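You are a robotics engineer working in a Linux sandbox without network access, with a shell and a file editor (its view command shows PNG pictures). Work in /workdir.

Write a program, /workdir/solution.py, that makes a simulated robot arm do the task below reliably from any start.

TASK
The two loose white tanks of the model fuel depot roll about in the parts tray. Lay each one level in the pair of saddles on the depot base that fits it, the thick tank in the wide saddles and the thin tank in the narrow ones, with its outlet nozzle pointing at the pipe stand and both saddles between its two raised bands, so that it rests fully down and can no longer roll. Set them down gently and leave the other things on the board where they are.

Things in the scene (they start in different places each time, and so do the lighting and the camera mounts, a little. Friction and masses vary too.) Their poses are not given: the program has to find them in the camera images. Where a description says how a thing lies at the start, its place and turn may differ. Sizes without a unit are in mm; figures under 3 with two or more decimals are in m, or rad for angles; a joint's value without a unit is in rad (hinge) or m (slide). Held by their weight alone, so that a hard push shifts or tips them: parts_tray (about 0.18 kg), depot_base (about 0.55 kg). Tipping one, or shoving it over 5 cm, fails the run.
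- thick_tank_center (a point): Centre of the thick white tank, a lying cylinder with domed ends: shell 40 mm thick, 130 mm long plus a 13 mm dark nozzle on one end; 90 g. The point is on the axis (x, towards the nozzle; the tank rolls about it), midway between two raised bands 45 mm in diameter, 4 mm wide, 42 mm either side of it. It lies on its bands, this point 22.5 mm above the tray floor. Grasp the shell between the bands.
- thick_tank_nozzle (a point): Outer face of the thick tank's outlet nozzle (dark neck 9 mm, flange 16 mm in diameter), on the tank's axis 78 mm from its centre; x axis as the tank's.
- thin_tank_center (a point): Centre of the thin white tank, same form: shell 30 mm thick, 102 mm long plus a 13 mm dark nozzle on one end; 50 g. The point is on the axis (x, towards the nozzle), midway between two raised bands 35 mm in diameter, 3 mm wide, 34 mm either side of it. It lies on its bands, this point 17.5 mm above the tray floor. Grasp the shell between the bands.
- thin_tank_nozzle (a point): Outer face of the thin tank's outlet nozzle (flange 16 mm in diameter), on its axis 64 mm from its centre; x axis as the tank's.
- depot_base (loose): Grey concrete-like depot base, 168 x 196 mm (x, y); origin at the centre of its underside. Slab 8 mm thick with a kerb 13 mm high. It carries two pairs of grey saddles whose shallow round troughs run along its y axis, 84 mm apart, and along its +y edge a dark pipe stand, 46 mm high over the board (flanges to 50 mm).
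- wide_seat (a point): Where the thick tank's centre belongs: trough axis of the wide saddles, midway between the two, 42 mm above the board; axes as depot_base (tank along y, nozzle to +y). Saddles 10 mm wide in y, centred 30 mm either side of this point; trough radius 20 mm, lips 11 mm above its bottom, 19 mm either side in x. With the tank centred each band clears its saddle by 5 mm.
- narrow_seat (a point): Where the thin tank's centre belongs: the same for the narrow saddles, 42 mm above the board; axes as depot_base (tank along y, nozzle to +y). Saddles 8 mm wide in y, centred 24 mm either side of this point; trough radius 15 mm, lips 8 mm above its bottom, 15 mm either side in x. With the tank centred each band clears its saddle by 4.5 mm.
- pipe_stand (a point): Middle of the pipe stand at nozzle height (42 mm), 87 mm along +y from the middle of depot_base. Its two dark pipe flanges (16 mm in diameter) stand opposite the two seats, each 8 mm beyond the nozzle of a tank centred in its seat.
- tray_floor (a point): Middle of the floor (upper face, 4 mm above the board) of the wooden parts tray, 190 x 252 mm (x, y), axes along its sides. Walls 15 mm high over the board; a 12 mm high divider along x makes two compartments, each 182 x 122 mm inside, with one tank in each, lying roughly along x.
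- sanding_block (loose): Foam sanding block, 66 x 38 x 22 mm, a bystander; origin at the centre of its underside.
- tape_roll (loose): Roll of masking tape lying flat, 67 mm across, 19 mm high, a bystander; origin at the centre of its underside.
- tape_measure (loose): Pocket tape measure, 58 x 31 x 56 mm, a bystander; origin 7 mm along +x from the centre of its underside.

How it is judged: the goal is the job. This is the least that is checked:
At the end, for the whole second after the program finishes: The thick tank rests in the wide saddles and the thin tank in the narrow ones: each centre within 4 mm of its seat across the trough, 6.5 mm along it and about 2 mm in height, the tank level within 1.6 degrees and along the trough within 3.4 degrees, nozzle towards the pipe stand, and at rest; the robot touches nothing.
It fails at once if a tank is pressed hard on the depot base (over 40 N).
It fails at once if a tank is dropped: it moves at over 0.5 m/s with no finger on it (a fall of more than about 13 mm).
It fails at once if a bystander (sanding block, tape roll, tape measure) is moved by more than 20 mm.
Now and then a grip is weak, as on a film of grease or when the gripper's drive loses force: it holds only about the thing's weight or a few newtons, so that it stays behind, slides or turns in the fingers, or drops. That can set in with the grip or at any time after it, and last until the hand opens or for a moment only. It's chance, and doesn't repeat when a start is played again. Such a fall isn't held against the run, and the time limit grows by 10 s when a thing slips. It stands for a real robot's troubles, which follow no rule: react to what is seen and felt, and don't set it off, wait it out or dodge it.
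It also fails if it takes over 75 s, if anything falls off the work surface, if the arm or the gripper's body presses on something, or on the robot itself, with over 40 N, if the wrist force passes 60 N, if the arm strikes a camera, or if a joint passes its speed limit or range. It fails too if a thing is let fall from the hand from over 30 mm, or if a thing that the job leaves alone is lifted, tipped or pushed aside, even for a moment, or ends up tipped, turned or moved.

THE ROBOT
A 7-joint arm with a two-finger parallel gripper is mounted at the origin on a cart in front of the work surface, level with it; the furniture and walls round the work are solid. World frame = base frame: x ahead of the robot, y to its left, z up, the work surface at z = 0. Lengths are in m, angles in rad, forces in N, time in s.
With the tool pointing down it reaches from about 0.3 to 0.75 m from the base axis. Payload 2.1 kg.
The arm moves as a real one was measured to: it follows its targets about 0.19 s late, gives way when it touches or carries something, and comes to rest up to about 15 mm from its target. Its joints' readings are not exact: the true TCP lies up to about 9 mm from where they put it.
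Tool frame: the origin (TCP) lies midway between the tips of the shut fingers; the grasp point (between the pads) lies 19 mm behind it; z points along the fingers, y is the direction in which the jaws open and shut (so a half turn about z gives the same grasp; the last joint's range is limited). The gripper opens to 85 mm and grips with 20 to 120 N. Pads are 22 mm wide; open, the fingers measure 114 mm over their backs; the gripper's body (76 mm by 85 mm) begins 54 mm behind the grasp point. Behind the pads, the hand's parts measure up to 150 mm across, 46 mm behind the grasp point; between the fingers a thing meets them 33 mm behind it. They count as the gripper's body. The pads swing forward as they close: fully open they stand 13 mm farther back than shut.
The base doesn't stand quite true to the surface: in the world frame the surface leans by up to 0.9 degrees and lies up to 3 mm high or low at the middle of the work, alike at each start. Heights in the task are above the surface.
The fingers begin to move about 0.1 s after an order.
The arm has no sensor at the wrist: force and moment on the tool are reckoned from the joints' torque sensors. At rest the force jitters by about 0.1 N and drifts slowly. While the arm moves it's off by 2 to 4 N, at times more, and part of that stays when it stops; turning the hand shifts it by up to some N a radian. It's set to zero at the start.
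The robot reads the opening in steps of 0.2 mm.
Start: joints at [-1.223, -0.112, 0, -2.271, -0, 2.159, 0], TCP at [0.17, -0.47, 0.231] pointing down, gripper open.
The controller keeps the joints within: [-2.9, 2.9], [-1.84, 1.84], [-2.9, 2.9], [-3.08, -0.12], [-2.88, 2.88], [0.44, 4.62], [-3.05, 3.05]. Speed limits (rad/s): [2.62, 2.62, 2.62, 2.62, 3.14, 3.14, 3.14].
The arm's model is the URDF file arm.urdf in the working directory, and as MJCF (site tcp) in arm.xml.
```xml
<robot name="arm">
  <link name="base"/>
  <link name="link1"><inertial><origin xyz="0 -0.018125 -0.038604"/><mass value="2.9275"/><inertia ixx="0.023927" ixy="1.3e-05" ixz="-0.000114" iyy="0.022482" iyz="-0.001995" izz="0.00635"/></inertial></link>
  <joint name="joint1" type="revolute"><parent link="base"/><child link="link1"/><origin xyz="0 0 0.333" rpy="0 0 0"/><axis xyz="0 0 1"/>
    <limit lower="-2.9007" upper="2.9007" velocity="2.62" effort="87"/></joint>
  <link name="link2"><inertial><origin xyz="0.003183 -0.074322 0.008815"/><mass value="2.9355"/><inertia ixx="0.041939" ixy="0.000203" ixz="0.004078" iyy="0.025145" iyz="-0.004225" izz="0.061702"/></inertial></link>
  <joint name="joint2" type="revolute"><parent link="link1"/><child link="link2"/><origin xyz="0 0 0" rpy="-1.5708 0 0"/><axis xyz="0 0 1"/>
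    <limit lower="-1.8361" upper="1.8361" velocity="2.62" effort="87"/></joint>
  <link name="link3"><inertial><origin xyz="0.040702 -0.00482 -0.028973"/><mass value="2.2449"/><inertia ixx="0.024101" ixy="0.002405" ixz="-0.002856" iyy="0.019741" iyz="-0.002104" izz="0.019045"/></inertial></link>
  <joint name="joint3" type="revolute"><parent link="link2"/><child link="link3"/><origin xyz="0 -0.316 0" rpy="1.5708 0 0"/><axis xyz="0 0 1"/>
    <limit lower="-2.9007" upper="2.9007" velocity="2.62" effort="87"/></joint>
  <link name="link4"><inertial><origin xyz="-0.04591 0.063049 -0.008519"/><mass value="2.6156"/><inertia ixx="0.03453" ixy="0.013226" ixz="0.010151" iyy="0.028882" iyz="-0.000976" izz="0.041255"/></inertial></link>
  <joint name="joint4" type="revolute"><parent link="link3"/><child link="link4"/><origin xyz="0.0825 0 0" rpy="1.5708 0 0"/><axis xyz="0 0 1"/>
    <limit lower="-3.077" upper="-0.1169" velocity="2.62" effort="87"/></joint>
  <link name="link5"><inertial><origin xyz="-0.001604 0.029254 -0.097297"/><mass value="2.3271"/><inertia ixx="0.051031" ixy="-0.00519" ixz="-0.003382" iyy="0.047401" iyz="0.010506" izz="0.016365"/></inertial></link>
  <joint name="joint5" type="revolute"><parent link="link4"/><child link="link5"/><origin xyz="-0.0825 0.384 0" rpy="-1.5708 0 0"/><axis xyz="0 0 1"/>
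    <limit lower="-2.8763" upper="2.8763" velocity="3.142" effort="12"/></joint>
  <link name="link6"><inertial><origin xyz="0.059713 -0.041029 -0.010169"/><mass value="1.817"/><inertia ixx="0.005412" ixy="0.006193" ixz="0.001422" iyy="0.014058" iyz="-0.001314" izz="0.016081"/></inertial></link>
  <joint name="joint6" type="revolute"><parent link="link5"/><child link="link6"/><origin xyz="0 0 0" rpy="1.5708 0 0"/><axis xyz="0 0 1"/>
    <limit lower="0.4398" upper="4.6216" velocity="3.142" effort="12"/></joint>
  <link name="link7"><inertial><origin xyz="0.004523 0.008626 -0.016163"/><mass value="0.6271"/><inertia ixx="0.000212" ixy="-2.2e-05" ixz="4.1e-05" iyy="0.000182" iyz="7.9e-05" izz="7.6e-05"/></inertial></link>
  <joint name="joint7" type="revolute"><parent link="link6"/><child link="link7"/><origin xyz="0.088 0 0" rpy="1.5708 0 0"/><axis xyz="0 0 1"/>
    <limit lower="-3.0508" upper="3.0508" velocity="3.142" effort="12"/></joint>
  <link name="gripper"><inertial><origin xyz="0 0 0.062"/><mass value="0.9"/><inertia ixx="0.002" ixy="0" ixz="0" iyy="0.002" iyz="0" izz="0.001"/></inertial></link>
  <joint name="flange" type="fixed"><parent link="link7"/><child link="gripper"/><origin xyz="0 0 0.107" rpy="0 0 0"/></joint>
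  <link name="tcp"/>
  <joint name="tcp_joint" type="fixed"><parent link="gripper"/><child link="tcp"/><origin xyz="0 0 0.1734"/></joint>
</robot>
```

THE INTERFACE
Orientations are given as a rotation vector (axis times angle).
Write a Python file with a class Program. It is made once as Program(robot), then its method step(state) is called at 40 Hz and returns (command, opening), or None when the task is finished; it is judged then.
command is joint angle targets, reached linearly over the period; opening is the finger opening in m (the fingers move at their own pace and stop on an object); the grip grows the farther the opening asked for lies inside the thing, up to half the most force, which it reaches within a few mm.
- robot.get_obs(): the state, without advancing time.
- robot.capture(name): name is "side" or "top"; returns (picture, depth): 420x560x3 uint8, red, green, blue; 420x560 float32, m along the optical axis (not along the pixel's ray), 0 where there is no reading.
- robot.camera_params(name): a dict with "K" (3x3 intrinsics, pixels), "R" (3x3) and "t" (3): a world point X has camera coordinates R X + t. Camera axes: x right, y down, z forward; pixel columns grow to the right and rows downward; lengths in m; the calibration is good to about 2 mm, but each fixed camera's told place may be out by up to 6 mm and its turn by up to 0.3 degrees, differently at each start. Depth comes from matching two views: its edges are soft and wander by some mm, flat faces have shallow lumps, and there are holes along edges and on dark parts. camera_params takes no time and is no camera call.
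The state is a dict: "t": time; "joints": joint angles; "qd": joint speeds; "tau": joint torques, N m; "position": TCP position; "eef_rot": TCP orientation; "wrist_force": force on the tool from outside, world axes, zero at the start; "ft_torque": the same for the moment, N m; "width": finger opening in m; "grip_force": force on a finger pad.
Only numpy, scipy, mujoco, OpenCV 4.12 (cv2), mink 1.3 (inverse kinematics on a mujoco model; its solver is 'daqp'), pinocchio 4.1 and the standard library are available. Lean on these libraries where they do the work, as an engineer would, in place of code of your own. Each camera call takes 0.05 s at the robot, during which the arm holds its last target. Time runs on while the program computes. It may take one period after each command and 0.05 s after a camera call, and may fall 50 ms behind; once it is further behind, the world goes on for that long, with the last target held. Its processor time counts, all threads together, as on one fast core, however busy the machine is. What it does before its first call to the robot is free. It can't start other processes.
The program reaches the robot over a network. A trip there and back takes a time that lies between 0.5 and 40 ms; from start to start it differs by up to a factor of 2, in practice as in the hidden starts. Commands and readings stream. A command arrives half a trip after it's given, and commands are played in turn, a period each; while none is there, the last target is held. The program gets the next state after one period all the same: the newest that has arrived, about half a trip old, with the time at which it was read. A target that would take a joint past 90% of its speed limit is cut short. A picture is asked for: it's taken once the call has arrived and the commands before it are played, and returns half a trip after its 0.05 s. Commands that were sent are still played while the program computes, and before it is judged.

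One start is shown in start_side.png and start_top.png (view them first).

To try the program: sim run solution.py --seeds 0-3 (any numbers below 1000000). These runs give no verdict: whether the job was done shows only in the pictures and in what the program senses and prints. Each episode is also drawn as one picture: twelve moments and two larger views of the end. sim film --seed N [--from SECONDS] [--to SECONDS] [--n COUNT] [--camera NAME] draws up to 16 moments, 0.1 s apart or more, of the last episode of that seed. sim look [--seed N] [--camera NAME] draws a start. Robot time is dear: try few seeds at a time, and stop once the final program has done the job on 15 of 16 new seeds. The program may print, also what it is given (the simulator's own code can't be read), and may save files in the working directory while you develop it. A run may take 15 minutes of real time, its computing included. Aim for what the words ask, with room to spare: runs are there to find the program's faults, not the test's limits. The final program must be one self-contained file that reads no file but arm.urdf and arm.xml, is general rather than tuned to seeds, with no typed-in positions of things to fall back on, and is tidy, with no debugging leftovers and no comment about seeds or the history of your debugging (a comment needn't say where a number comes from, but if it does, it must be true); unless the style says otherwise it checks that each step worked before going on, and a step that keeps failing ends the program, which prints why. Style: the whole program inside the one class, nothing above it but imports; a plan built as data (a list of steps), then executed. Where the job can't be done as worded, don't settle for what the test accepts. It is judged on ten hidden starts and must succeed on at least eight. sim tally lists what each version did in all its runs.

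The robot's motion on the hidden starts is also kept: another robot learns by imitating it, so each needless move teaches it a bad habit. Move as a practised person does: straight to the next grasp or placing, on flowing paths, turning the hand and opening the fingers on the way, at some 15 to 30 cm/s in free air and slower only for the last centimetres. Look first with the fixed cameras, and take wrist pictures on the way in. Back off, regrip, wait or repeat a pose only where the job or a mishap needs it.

View /workdir/start_side.png

View /workdir/start_top.png

```bash
cd /workdir; ls -la; cat arm.xml; sim --help; sim run --help; nproc
```

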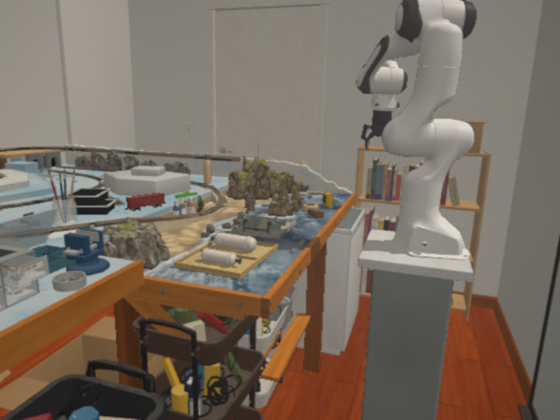

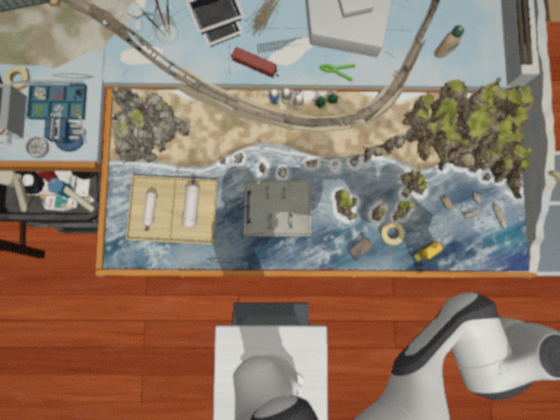

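```text
total 676
drwxr-xr-x  3 agent agent   4096 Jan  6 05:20 .
drwxr-xr-x 23 root  root    4096 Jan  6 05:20 ..
-rw-r--r--  1 agent agent   3548 Jan  1  1970 arm.urdf
-rw-r--r--  1 agent agent   2519 Jan  1  1970 arm.xml
drwxr-xr-x  2 agent agent   4096 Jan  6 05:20 pics
-rw-r--r--  1 agent agent 285659 Jan  1  1970 start_side.png
-rw-r--r--  1 agent agent 380934 Jan  1  1970 start_top.png
<mujoco model="arm">
  <compiler angle="radian" eulerseq="XYZ"/>
  <worldbody>
    <body name="link1" pos="0 0 0.333" euler="0 0 0">
      <joint name="joint1" axis="0 0 1" range="-2.9007 2.9007" armature="0.186"/>
      <inertial pos="0 -0.018125 -0.038604" mass="2.9275" fullinertia="0.023927 0.022482 0.00635 1.3e-05 -0.000114 -0.001995"/>
      <body name="link2" pos="0 0 0" euler="-1.5708 0 0">
        <joint name="joint2" axis="0 0 1" range="-1.8361 1.8361" armature="0.12"/>
        <inertial pos="0.003183 -0.074322 0.008815" mass="2.9355" fullinertia="0.041939 0.025145 0.061702 0.000203 0.004078 -0.004225"/>
        <body name="link3" pos="0 -0.316 0" euler="1.5708 0 0">
          <joint name="joint3" axis="0 0 1" range="-2.9007 2.9007" armature="0.113"/>
          <inertial pos="0.040702 -0.00482 -0.028973" mass="2.2449" fullinertia="0.024101 0.019741 0.019045 0.002405 -0.002856 -0.002104"/>
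          <body name="link4" pos="0.0825 0 0" euler="1.5708 0 0">
            <joint name="joint4" axis="0 0 1" range="-3.077 -0.1169" armature="0.0824"/>
            <inertial pos="-0.04591 0.063049 -0.008519" mass="2.6156" fullinertia="0.03453 0.028882 0.041255 0.013226 0.010151 -0.000976"/>
            <body name="link5" pos="-0.0825 0.384 0" euler="-1.5708 0 0">
              <joint name="joint5" axis="0 0 1" range="-2.8763 2.8763" armature="0.0737"/>
              <inertial pos="-0.001604 0.029254 -0.097297" mass="2.3271" fullinertia="0.051031 0.047401 0.016365 -0.00519 -0.003382 0.010506"/>
              <body name="link6" pos="0 0 0" euler="1.5708 0 0">
                <joint name="joint6" axis="0 0 1" range="0.4398 4.6216" armature="0.0347"/>
                <inertial pos="0.059713 -0.041029 -0.010169" mass="1.817" fullinertia="0.005412 0.014058 0.016081 0.006193 0.001422 -0.001314"/>
                <body name="link7" pos="0.088 0 0" euler="1.5708 0 0">
                  <joint name="joint7" axis="0 0 1" range="-3.0508 3.0508" armature="0.0344"/>
                  <inertial pos="0.004523 0.008626 -0.016163" mass="0.6271" fullinertia="0.000212 0.000182 7.6e-05 -2.2e-05 4.1e-05 7.9e-05"/>
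                  <body name="gripper" pos="0 0 0.107" euler="0 0 0">
                    <inertial pos="0 0 0.062" mass="0.9" diaginertia="0.002 0.002 0.001"/>
                    <site name="tcp" pos="0 0 0.1734"/>
                  </body>
                </body>
              </body>
            </body>
          </body>
        </body>
      </body>
    </body>
  </worldbody>
</mujoco>usage: sim [-h] {run,look,film,tally} ...

positional arguments:
  {run,look,film,tally}

options:
  -h, --help            show this help message and exit
usage: sim run [-h] [--seeds SEEDS] [--film] program

positional arguments:
  program

options:
  -h, --help     show this help message and exit
  --seeds SEEDS
  --film
4
```

```bash
cd /workdir; mkdir -p data dev; cat > dev/grab.py <<'E'
import numpy as np, pickle, time
class Program:
    def __init__(s, robot):
        s.r=robot
        d={}
        for n in ("top","side"):
            d[n]=[robot.capture(n) for _ in range(3)]
            d[n+"_p"]=robot.camera_params(n)
        d["obs"]=robot.get_obs()
        f="data/g%d.pkl"%(time.time()*1000)
        pickle.dump(d,open(f,"wb"))
        print(f, d["top_p"], d["side_p"], d["obs"])
    def step(s,st):
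        return None
E
sim run dev/grab.py --seeds 0-7; ls data pics; sim look --help; sim film --help; python -c "import matplotlib; print(1)"
```

```text
seed 0: ran (1.61 s)
  peaks (forces smoothed over 0.04 s; joint_speed as a share of its limit): {'wrist_N': 0.06, 'joint_speed': 0.0}
  printed:
    data/g1799212875568.pkl {'K': array([[460.89087919,   0.        , 278.57227494],
           [  0.        , 460.89087919, 209.68105057],
           [  0.        ,   0.        ,   1.        ]]), 'R': array([[ 0.00264693, -0.99998917, -0.00382673],
           [-0.99494061, -0.00224921, -0.1004397 ],
           [ 0.10043   ,  0.00407323, -0.99493579]]), 't': array([0.00243899, 0.47148309, 1.32279258])} {'K': array([[426.04156915,   0.        , 278.35045185],
           [  0.        , 426.04156915, 209.51354872],
           [  0.        ,   0.        ,   1.        ]]), 'R': array([[-0.95172212, -0.30691463, -0.0053315 ],
           [-0.07132687,  0.2380065 , -0.968641  ],
           [ 0.29855903, -0.92149678, -0.24840731]]), 't': array([0.42072944, 0.08929865, 1.2817152 ])} {'t': 0.3083, 'joints': array([-1.22298148e+00, -1.07198055e-01,  1.30642570e-05, -2.26993454e+00,
            4.20799944e-06,  2.15892193e+00, -4.50986686e-05]), 'qd': array([ 0.00205985,  0.00188988, -0.00208089, -0.00124497,  0.00059513,
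            0.00204799,  0.00234785]), 'tau': array([  0.24677514, -27.09759207,   0.16245612,  23.20095854,
             0.67532438,   2.47796567,   0.04572402]), 'position': array([ 0.17037612, -0.46991199,  0.22948149]), 'eef_rot': array([-2.57056701,  1.80222081,  0.00490074]), 'wrist_force': array([ 0.02424629, -0.11058494, -0.03733886]), 'ft_torque': array([-0.0079986 ,  0.02089756, -0.00066071]), 'grip_force': 0.0, 'width': 0.08541}
seed 1: ran (1.61 s)
  peaks (forces smoothed over 0.04 s; joint_speed as a share of its limit): {'wrist_N': 0.06, 'joint_speed': 0.0}
  printed:
    data/g1799212875412.pkl {'K': array([[460.89087919,   0.        , 278.57227494],
           [  0.        , 460.89087919, 209.68105057],
           [  0.        ,   0.        ,   1.        ]]), 'R': array([[-1.92241633e-02, -9.99815063e-01, -5.20503017e-04],
           [-9.96929748e-01,  1.92082033e-02, -7.59086496e-02],
           [ 7.59046092e-02, -9.40375337e-04, -9.97114640e-01]]), 't': array([-0.00538538,  0.43833127,  1.32948313])} {'K': array([[426.04156915,   0.        , 278.35045185],
           [  0.        , 426.04156915, 209.51354872],
           [  0.        ,   0.        ,   1.        ]]), 'R': array([[-0.95662216, -0.291328  ,  0.00142493],
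           [-0.07938771,  0.25597004, -0.9634194 ],
           [ 0.28030631, -0.92174147, -0.26799447]]), 't': array([0.41646069, 0.08657161, 1.29609547])} {'t': 0.3083, 'joints': array([-1.22303579e+00, -1.07205990e-01,  2.97176812e-05, -2.26993294e+00,
            1.15259276e-05,  2.15889617e+00, -2.49581560e-05]), 'qd': array([ 0.00187643,  0.00106852, -0.00059352, -0.00202871, -0.00123304,
           -0.00150454, -0.00164444]), 'tau': array([  0.23129017, -27.0985376 ,   0.14619173,  23.22793669,
             0.66919459,   2.49005577,   0.04826222]), 'position': array([ 0.17035752, -0.46991263,  0.22948394]), 'eef_rot': array([-2.57050062,  1.80229305,  0.00491767]), 'wrist_force': array([ 0.01213448,  0.04053447, -0.05120421]), 'ft_torque': array([-0.00119767,  0.01034196, -0.00505946]), 'grip_force': 0.0, 'width': 0.08541}
seed 2: ran (1.61 s)
  peaks (forces smoothed over 0.04 s; joint_speed as a share of its limit): {'wrist_N': 0.06, 'joint_speed': 0.0}
  printed:
    data/g1799212875109.pkl {'K': array([[460.89087919,   0.        , 278.57227494],
           [  0.        , 460.89087919, 209.68105057],
           [  0.        ,   0.        ,   1.        ]]), 'R': array([[-0.02940138, -0.99950323, -0.01135147],
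           [-0.99484254,  0.03036342, -0.09678007],
           [ 0.09707667,  0.00844746, -0.99524106]]), 't': array([0.00500709, 0.45584081, 1.35014987])} {'K': array([[426.04156915,   0.        , 278.35045185],
           [  0.        , 426.04156915, 209.51354872],
           [  0.        ,   0.        ,   1.        ]]), 'R': array([[-0.95074648, -0.30956422, -0.01584688],
           [-0.06543438,  0.25041141, -0.96592571],
           [ 0.30298428, -0.91731353, -0.25833391]]), 't': array([0.45037896, 0.0910145 , 1.27783687])} {'t': 0.3083, 'joints': array([-1.22297238e+00, -1.07205669e-01, -1.79019226e-05, -2.26994380e+00,
            2.35627860e-05,  2.15886927e+00,  1.64532011e-05]), 'qd': array([ 0.00193589, -0.00085809,  0.00182342,  0.00148859,  0.0010785 ,
           -0.0022651 ,  0.00089256]), 'tau': array([  0.22372636, -27.11550276,   0.13870127,  23.22703722,
             0.6735851 ,   2.48783658,   0.04650484]), 'position': array([ 0.17036349, -0.46989747,  0.22947654]), 'eef_rot': array([-2.57044375,  1.80231459,  0.00495307]), 'wrist_force': array([ 0.03438852, -0.02284616, -0.1014039 ]), 'ft_torque': array([0.01086216, 0.01223773, 0.0120788 ]), 'grip_force': 0.0, 'width': 0.08541}
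seed 3: ran (1.61 s)
  peaks (forces smoothed over 0.04 s; joint_speed as a share of its limit): {'wrist_N': 0.06, 'joint_speed': 0.0}
  printed:
    data/g1799212875601.pkl {'K': array([[460.89087919,   0.        , 278.57227494],
           [  0.        , 460.89087919, 209.68105057],
           [  0.        ,   0.        ,   1.        ]]), 'R': array([[-0.01254372, -0.99987807, -0.00930052],
           [-0.99643197,  0.01327577, -0.08334915],
           [ 0.08346246,  0.00822183, -0.996477  ]]), 't': array([-0.00353999,  0.45207114,  1.34974751])} {'K': array([[426.04156915,   0.        , 278.35045185],
           [  0.        , 426.04156915, 209.51354872],
           [  0.        ,   0.        ,   1.        ]]), 'R': array([[-0.94334323, -0.32982432,  0.03632456],
           [-0.11985294,  0.23660738, -0.96418474],
           [ 0.30941692, -0.91391075, -0.26273239]]), 't': array([0.4314922 , 0.10548688, 1.27913012])} {'t': 0.3083, 'joints': array([-1.22303151e+00, -1.07185836e-01,  1.46917834e-05, -2.26994072e+00,
            3.38384415e-05,  2.15888540e+00, -1.11175962e-05]), 'qd': array([-1.62230204e-03, -1.13741030e-03, -2.11707195e-03,  5.63567667e-04,
           -1.92688036e-04,  3.99774379e-04, -4.01811261e-05]), 'tau': array([  0.24930798, -27.08411849,   0.15910393,  23.21968641,
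             0.67599592,   2.49558792,   0.05016112]), 'position': array([ 0.17035367, -0.46990506,  0.22946942]), 'eef_rot': array([-2.57043561,  1.80231824,  0.00494921]), 'wrist_force': array([0.01149501, 0.03563644, 0.01204463]), 'ft_torque': array([0.01217146, 0.0061457 , 0.00092398]), 'grip_force': 0.0, 'width': 0.08541}
seed 4: ran (1.61 s)
  peaks (forces smoothed over 0.04 s; joint_speed as a share of its limit): {'wrist_N': 0.06, 'joint_speed': 0.0}
  printed:
    data/g1799212884292.pkl {'K': array([[460.89087919,   0.        , 278.57227494],
           [  0.        , 460.89087919, 209.68105057],
           [  0.        ,   0.        ,   1.        ]]), 'R': array([[-3.27782810e-02, -9.99462628e-01, -2.00642889e-04],
           [-9.94204768e-01,  3.26264081e-02, -1.02432396e-01],
           [ 1.02383898e-01, -3.15807775e-03, -9.94739948e-01]]), 't': array([-0.00296506,  0.47547232,  1.31368729])} {'K': array([[426.04156915,   0.        , 278.35045185],
           [  0.        , 426.04156915, 209.51354872],
           [  0.        ,   0.        ,   1.        ]]), 'R': array([[-0.94575146, -0.32302613,  0.03476047],
           [-0.11421843,  0.23041768, -0.96636527],
           [ 0.30415181, -0.91791166, -0.2548134 ]]), 't': array([0.4326818 , 0.12148617, 1.28914775])} {'t': 0.3083, 'joints': array([-1.22300825e+00, -1.07184860e-01,  5.40810716e-05, -2.26998573e+00,
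           -9.20007973e-06,  2.15887068e+00,  2.29336624e-05]), 'qd': array([ 0.00103286,  0.00013527,  0.00039086, -0.00027137,  0.00113436,
           -0.00148203,  0.00030163]), 'tau': array([  0.21903644, -27.08236434,   0.13379548,  23.20728812,
             0.66887215,   2.47977931,   0.04883783]), 'position': array([ 0.17036713, -0.46987525,  0.22944732]), 'eef_rot': array([-2.57048099,  1.80224978,  0.00506343]), 'wrist_force': array([ 0.03073416, -0.08899063, -0.05588562]), 'ft_torque': array([ 0.00491535, -0.01198304, -0.00034666]), 'grip_force': 0.0, 'width': 0.08541}
seed 5: ran (1.61 s)
  peaks (forces smoothed over 0.04 s; joint_speed as a share of its limit): {'wrist_N': 0.06, 'joint_speed': 0.0}
  printed:
    data/g1799212884589.pkl {'K': array([[460.89087919,   0.        , 278.57227494],
           [  0.        , 460.89087919, 209.68105057],
           [  0.        ,   0.        ,   1.        ]]), 'R': array([[-0.01980645, -0.99979681, -0.00374825],
           [-0.99393001,  0.02009574, -0.10816326],
           [ 0.1082166 ,  0.00158316, -0.99412608]]), 't': array([-0.00291921,  0.46116008,  1.34380195])} {'K': array([[426.04156915,   0.        , 278.35045185],
           [  0.        , 426.04156915, 209.51354872],
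           [  0.        ,   0.        ,   1.        ]]), 'R': array([[-0.95569501, -0.29408805, -0.01262038],
           [-0.06575399,  0.25507808, -0.96468212],
           [ 0.28692067, -0.92111204, -0.26311431]]), 't': array([0.43319565, 0.07719052, 1.27672856])} {'t': 0.3083, 'joints': array([-1.22303241e+00, -1.07187930e-01,  1.21131903e-05, -2.26995491e+00,
           -2.43071763e-05,  2.15884276e+00, -1.68480483e-05]), 'qd': array([-0.00086338,  0.00207755, -0.00026811, -0.00073889, -0.00019751,
            0.00055754, -0.00157992]), 'tau': array([  0.23544061, -27.09095225,   0.15602916,  23.20790175,
             0.68421177,   2.47671448,   0.04837836]), 'position': array([ 0.17033591, -0.46989256,  0.22946035]), 'eef_rot': array([-2.57047312,  1.80227818,  0.00506285]), 'wrist_force': array([-0.03218855, -0.08468058, -0.0561443 ]), 'ft_torque': array([-0.00405328, -0.01632561, -0.01031181]), 'grip_force': 0.0, 'width': 0.08541}
seed 6: ran (1.61 s)
  peaks (forces smoothed over 0.04 s; joint_speed as a share of its limit): {'wrist_N': 0.06, 'joint_speed': 0.0}
  printed:
    data/g1799212884825.pkl {'K': array([[460.89087919,   0.        , 278.57227494],
           [  0.        , 460.89087919, 209.68105057],
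           [  0.        ,   0.        ,   1.        ]]), 'R': array([[ 0.02374636, -0.99968505, -0.00811906],
           [-0.99528536, -0.02287636, -0.09425351],
           [ 0.09403809,  0.01031896, -0.99551512]]), 't': array([-0.02938902,  0.4490836 ,  1.35044955])} {'K': array([[426.04156915,   0.        , 278.35045185],
           [  0.        , 426.04156915, 209.51354872],
           [  0.        ,   0.        ,   1.        ]]), 'R': array([[-0.94863653, -0.31626206,  0.00818864],
           [-0.09322513,  0.25470996, -0.96251333],
           [ 0.30232072, -0.91383869, -0.27111074]]), 't': array([0.42832028, 0.09066776, 1.28185229])} {'t': 0.3083, 'joints': array([-1.22300365e+00, -1.07200756e-01, -3.63758925e-05, -2.26992882e+00,
           -2.41862907e-05,  2.15886679e+00,  3.29156908e-06]), 'qd': array([-2.64675381e-03,  5.65996184e-05,  5.45500153e-04, -1.73406974e-03,
           -8.04068350e-04,  3.64534810e-04, -4.77053650e-04]), 'tau': array([  0.22473687, -27.09275031,   0.1363748 ,  23.21434492,
             0.67639035,   2.48509293,   0.04594324]), 'position': array([ 0.17033384, -0.46991374,  0.22948063]), 'eef_rot': array([-2.57046355,  1.80234748,  0.00497722]), 'wrist_force': array([-0.00322055, -0.04721799, -0.02264164]), 'ft_torque': array([-0.01818048,  0.00721119, -0.00306102]), 'grip_force': 0.0, 'width': 0.08541}
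seed 7: ran (1.61 s)
  peaks (forces smoothed over 0.04 s; joint_speed as a share of its limit): {'wrist_N': 0.06, 'joint_speed': 0.0}
  printed:
    data/g1799212885726.pkl {'K': array([[460.89087919,   0.        , 278.57227494],
           [  0.        , 460.89087919, 209.68105057],
           [  0.        ,   0.        ,   1.        ]]), 'R': array([[-0.01548007, -0.99967223,  0.02039111],
           [-0.9964486 ,  0.0137356 , -0.08307538],
           [ 0.08276806, -0.02160471, -0.99633462]]), 't': array([-0.02603155,  0.44872595,  1.3227136 ])} {'K': array([[426.04156915,   0.        , 278.35045185],
           [  0.        , 426.04156915, 209.51354872],
           [  0.        ,   0.        ,   1.        ]]), 'R': array([[-0.94576728, -0.32343988,  0.03018098],
           [-0.10628995,  0.22032388, -0.9696184 ],
           [ 0.30696367, -0.92024129, -0.24275353]]), 't': array([0.42310516, 0.11200722, 1.25816629])} {'t': 0.3083, 'joints': array([-1.22299423e+00, -1.07156936e-01,  2.16622038e-05, -2.26995078e+00,
           -1.39119745e-05,  2.15890031e+00,  1.86963134e-07]), 'qd': array([ 0.00134118,  0.00054749, -0.00163438, -0.00045844,  0.00071544,
           -0.00043926,  0.00096493]), 'tau': array([  0.23187825, -27.0809844 ,   0.13881652,  23.220357  ,
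             0.67671752,   2.49312049,   0.04238616]), 'position': array([ 0.17036503, -0.46989765,  0.22945172]), 'eef_rot': array([-2.57050499,  1.80225287,  0.00501667]), 'wrist_force': array([-0.02232721, -0.03665439, -0.04668241]), 'ft_torque': array([ 0.01965576, -0.0013538 ,  0.0002661 ]), 'grip_force': 0.0, 'width': 0.08541}
8 run
data:
g1799212875109.pkl
g1799212875412.pkl
g1799212875568.pkl
g1799212875601.pkl
g1799212884292.pkl
g1799212884589.pkl
g1799212884825.pkl
g1799212885726.pkl

pics:
usage: sim look [-h] [--seed SEED] [--camera CAMERA]

options:
  -h, --help       show this help message and exit
  --seed SEED
  --camera CAMERA
usage: sim film [-h] [--seed SEED] [--from START] [--to STOP] [--n N]
                [--camera CAMERA]

options:
  -h, --help       show this help message and exit
  --seed SEED
  --from START
  --to STOP
  --n N
  --camera CAMERA
Traceback (most recent call last):
  File "<string>", line 1, in <module>
    import matplotlib; print(1)
    ^^^^^^^^^^^^^^^^^
ModuleNotFoundError: No module named 'matplotlib'
```

```bash
cd /workdir/data; mv g1799212875568.pkl s0.pkl; mv g1799212875412.pkl s1.pkl; mv g1799212875109.pkl s2.pkl; mv g1799212875601.pkl s3.pkl; mv g1799212884292.pkl s4.pkl; mv g1799212884589.pkl s5.pkl; mv g1799212884825.pkl s6.pkl; mv g1799212885726.pkl s7.pkl; cd ..
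cat > dev/v1.py <<'E'
import pickle, numpy as np, cv2
def cloud(d,p):
    K,R,t=p['K'],p['R'],p['t']
    v,u=np.mgrid[:420,:560]
    c=np.stack([(u-K[0,2])/K[0,0]*d,(v-K[1,2])/K[1,1]*d,d],-1)
    return (c-t)@R
if __name__=="__main__":
  rows=[]
  for s in range(8):
    d=pickle.load(open(f'data/s{s}.pkl','rb'))
    rows.append(cv2.resize(d['top'][0][0][140:290,90:470,::-1],None,fx=2,fy=2,interpolation=cv2.INTER_CUBIC))
  cv2.imwrite('pics/a.png',np.vstack([np.hstack(rows[i:i+2]) for i in range(0,8,2)]))
  d=pickle.load(open(f'data/s0.pkl','rb'))
  out=[]
  for n,sl,f in (('top',np.s_[160:260,110:340],6),('side',np.s_[190:290,140:370],6)):
    im,de=d[n][0]; P=cloud(de,d[n+'_p'])
    z=cv2.applyColorMap(np.clip((P[...,2]+0.01)/0.075*255,0,255).astype(np.uint8),cv2.COLORMAP_TURBO); z[de==0]=0
    cv2.imwrite(f'pics/b_{n}.png',np.vstack([cv2.resize(im[sl][...,::-1],None,fx=f,fy=f,interpolation=cv2.INTER_CUBIC),cv2.resize(z[sl],None,fx=f,fy=f,interpolation=cv2.INTER_NEAREST)]))
    a,b=d[n][0],d[n][1]
    m=(a[1][sl]>0)&(b[1][sl]>0)
    print(np.std(a[0].astype(float)-b[0]),np.median(np.abs(a[1][sl]-b[1][sl])[m]),np.std((a[1][sl]-b[1][sl])[m]))
E
python dev/v1.py
```

View /workdir/pics/a.png

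View /workdir/pics/b_top.png

View /workdir/pics/b_side.png

```text
3.07017445542855 0.0031687021 0.004913837
0.9768994138937872 0.0054377615 0.011822487
```

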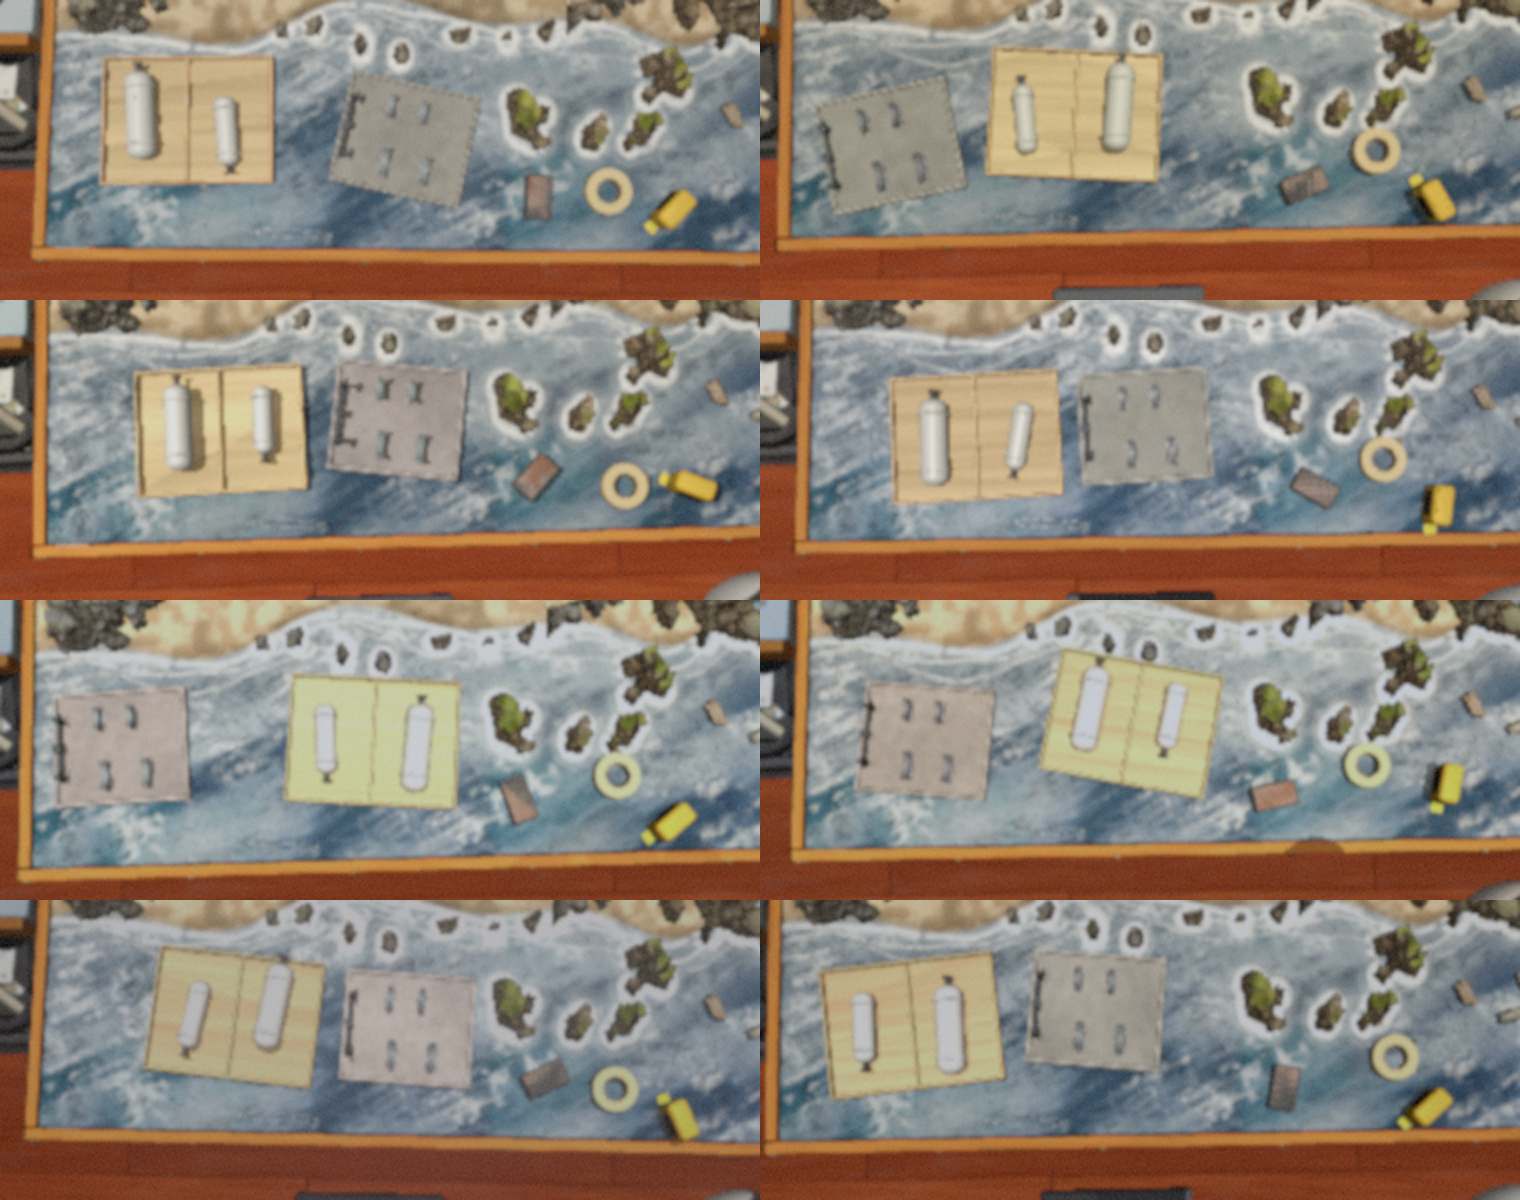

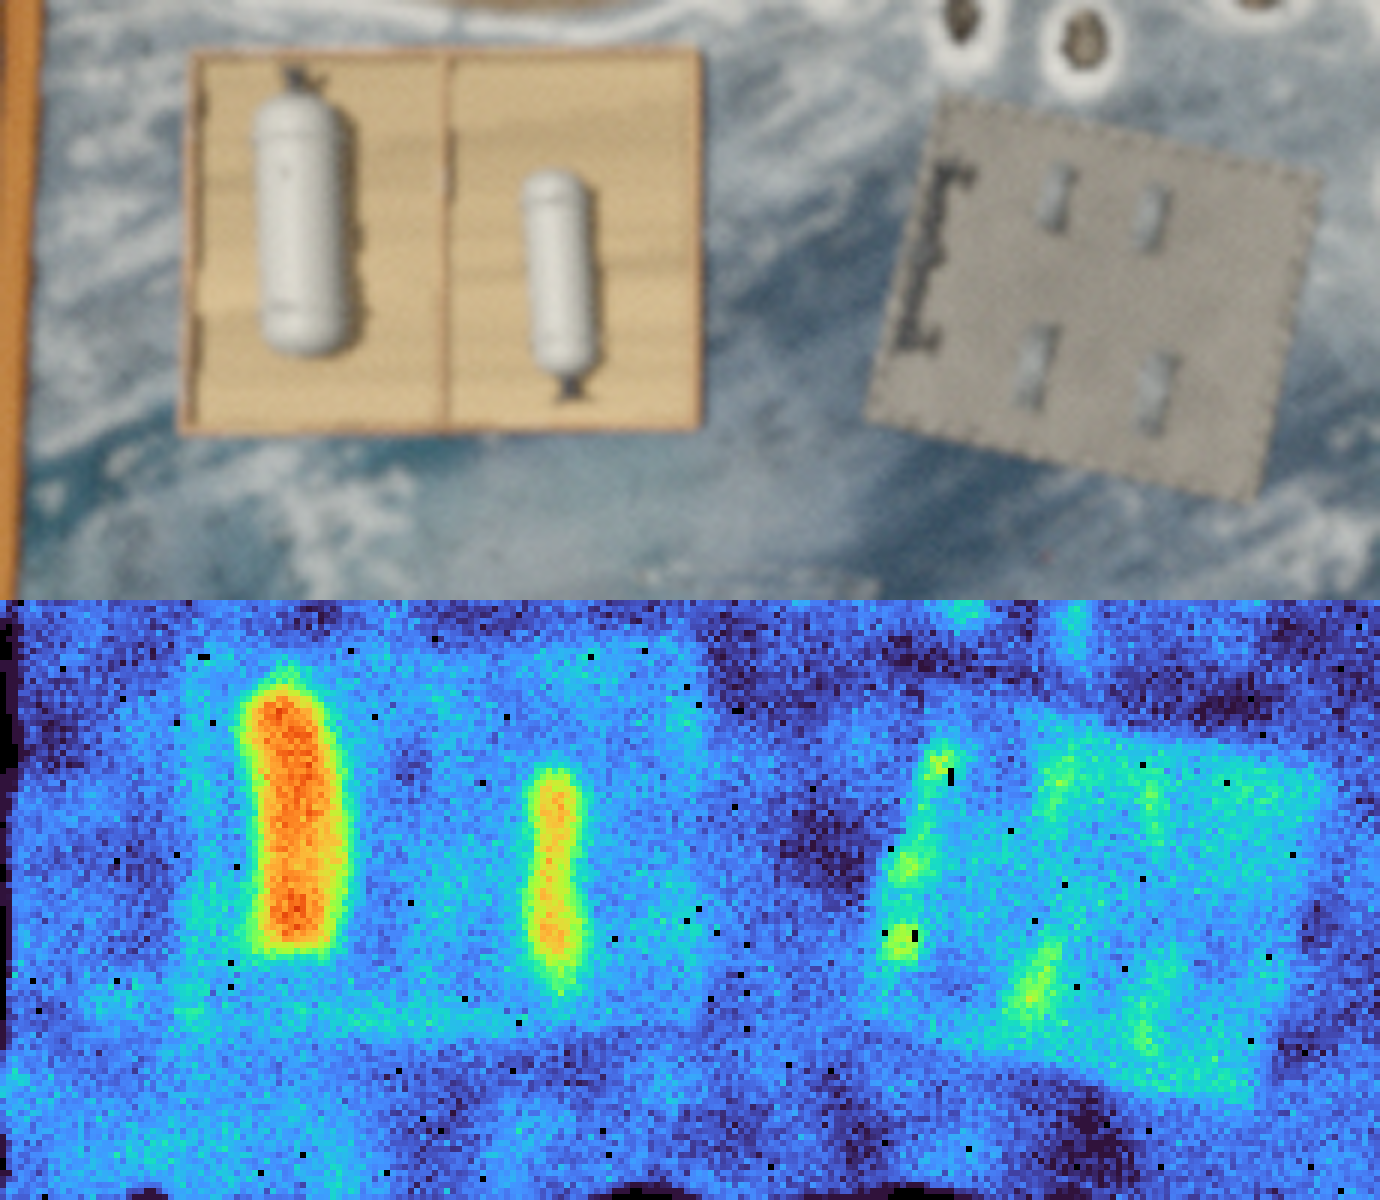

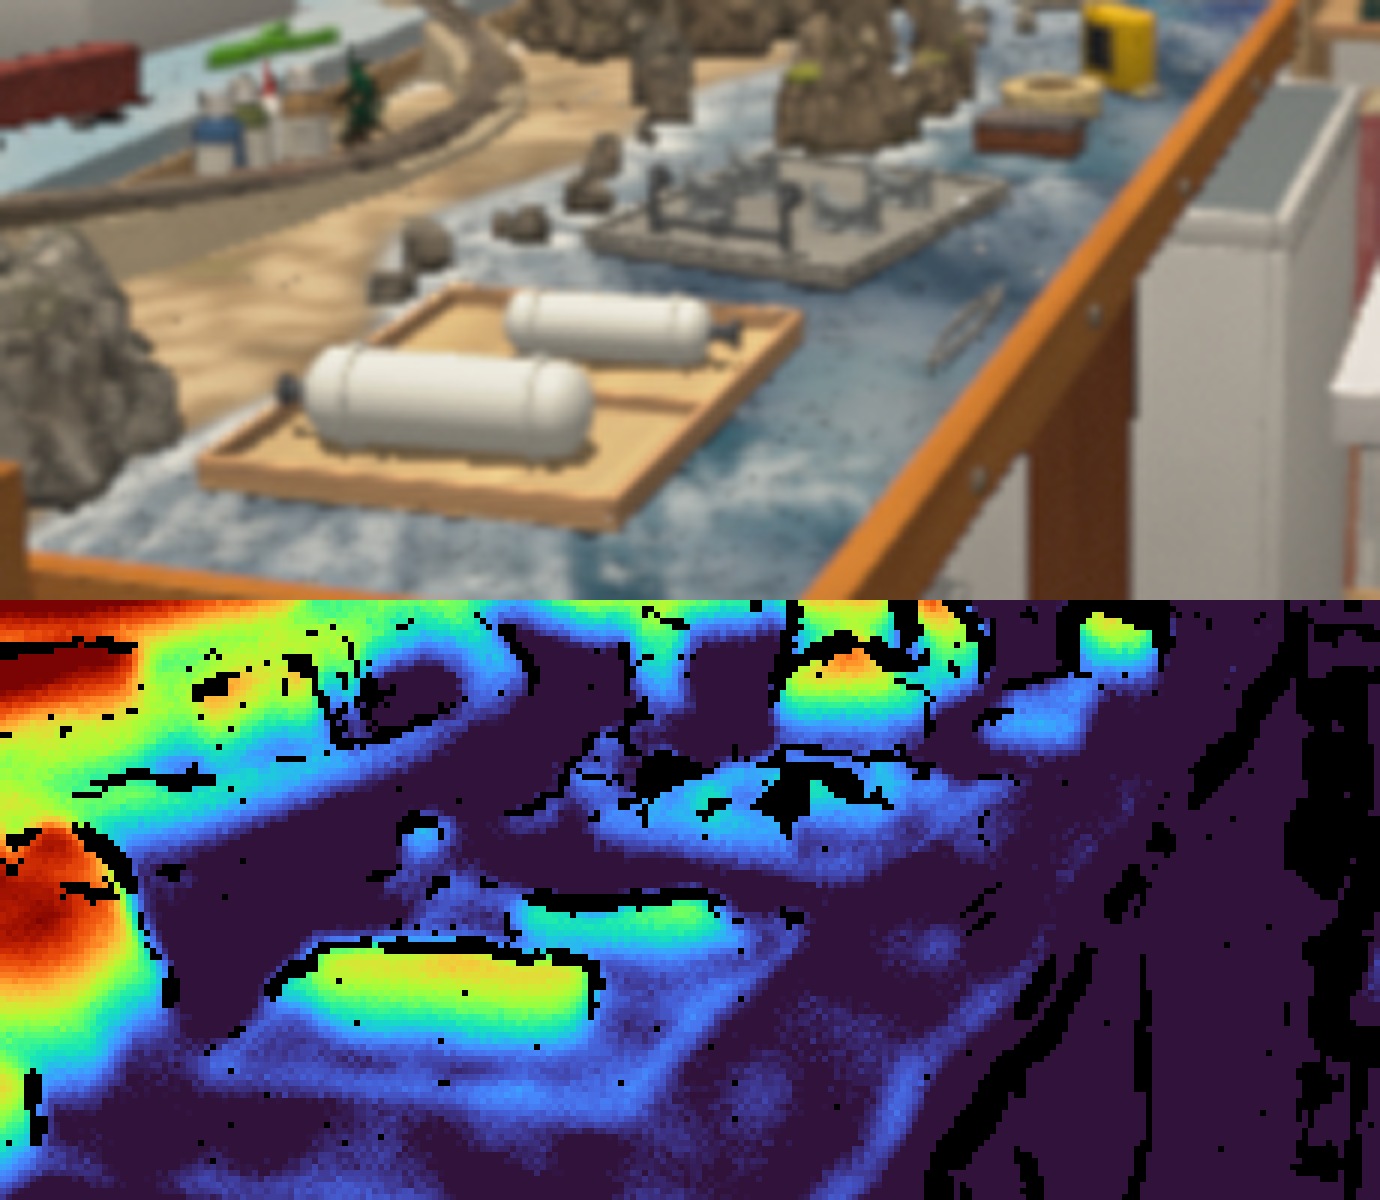

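```bash
cd /workdir; cat > dev/v2.py <<'E'
import pickle, numpy as np, cv2
from v1 import cloud
def proj(p,X):
    c=X@p['R'].T+p['t']; c=c@p['K'].T
    return c[...,:2]/c[...,2:]
tiles=[]
cen={0:(292,210),1:(155,212),2:(289,201),3:(283,204),4:(151,213),5:(173,210),6:(293,204),7:(258,196)}
for s in range(8):
    d=pickle.load(open(f'data/s{s}.pkl','rb'))
    for n in ('top','side'):
        p=d[n+'_p']
        de=np.median([x[1] for x in d[n]],0); P=cloud(de,p)
        m=(de>0)&(P[...,0]>.33)&(P[...,0]<.68)&(P[...,1]>-.5)&(P[...,1]<.45)&(abs(P[...,2])<.025)
        Q=P[m]; A=np.c_[Q[:,0]-.5,Q[:,1],np.ones(len(Q))]; k=np.ones(len(Q),bool)
        for i in range(8):
            c=np.linalg.lstsq(A[k],Q[k,2],rcond=None)[0]; r=Q[:,2]-A@c; k=(r<.004)&(r>-.009)
        print(s,n,np.round(c*1000,1),np.round(-p['R'].T@p['t'],3),end=' | ')
    print()
    im=np.mean([x[0] for x in d['top']],0).astype(np.float32)
    u,v=cen[s]
    t=cv2.resize(im[v-42:v+42,u-45:u+45,::-1],None,fx=5,fy=5,interpolation=cv2.INTER_CUBIC)
    tiles.append(np.clip((t-40)*1.5,0,255))
cv2.imwrite('pics/a.png',np.vstack([np.hstack(tiles[i:i+4]) for i in (0,4)]))
tiles=[]
for s in range(8):
    d=pickle.load(open(f'data/s{s}.pkl','rb'))
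    im=np.mean([x[0] for x in d['side']],0).astype(np.float32)
    tiles.append(cv2.resize(im[195:305,120:340,::-1],None,fx=4,fy=4,interpolation=cv2.INTER_CUBIC))
cv2.imwrite('pics/b.png',np.vstack([np.hstack(tiles[i:i+2]) for i in (0,2,4,6)]))
E
python dev/v2.py
```

View /workdir/pics/a.png

View /workdir/pics/b.png

```text
0 top [-6.6  7.1 -2.2] [ 0.336 -0.002  1.363] | 0 side [ -8.4   5.9 -12.5] [0.024 1.289 0.407] | 
1 top [-10.7   9.4 -15.5] [ 0.336 -0.013  1.359] | 1 side [-3.5  0.5 -4.3] [0.042 1.294 0.43 ] | 
2 top [-5.6  9.4 -5.1] [ 0.323 -0.02   1.388] | 2 side [ 3.8  5.8 -9.3] [0.047 1.289 0.425] | 
3 top [-11.4   3.4  -0.2] [ 0.338 -0.021  1.383] | 3 side [-10.1  -2.4   2.6] [0.024 1.286 0.422] | 
4 top [-9.4  5.7 -2.8] [ 0.338 -0.014  1.355] | 4 side [-14.9   7.8 -11.6] [0.031 1.295 0.431] | 
5 top [-14.1   6.6 -12.4] [ 0.313 -0.014  1.386] | 5 side [-5.5  8.2 -1.9] [0.053 1.284 0.416] | 
6 top [-4.8  3.8 -5.6] [ 0.321 -0.033  1.386] | 6 side [-3.7  4.3 -0.1] [0.027 1.284 0.431] | 
7 top [-0.5  8.1 -8.4] [ 0.337 -0.004  1.356] | 7 side [-5.1  4.7 -4. ] [0.026 1.27  0.401] | 
[ WARN:0@0.358] global loadsave.cpp:1063 imwrite_ Unsupported depth image for selected encoder is fallbacked to CV_8U.
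```

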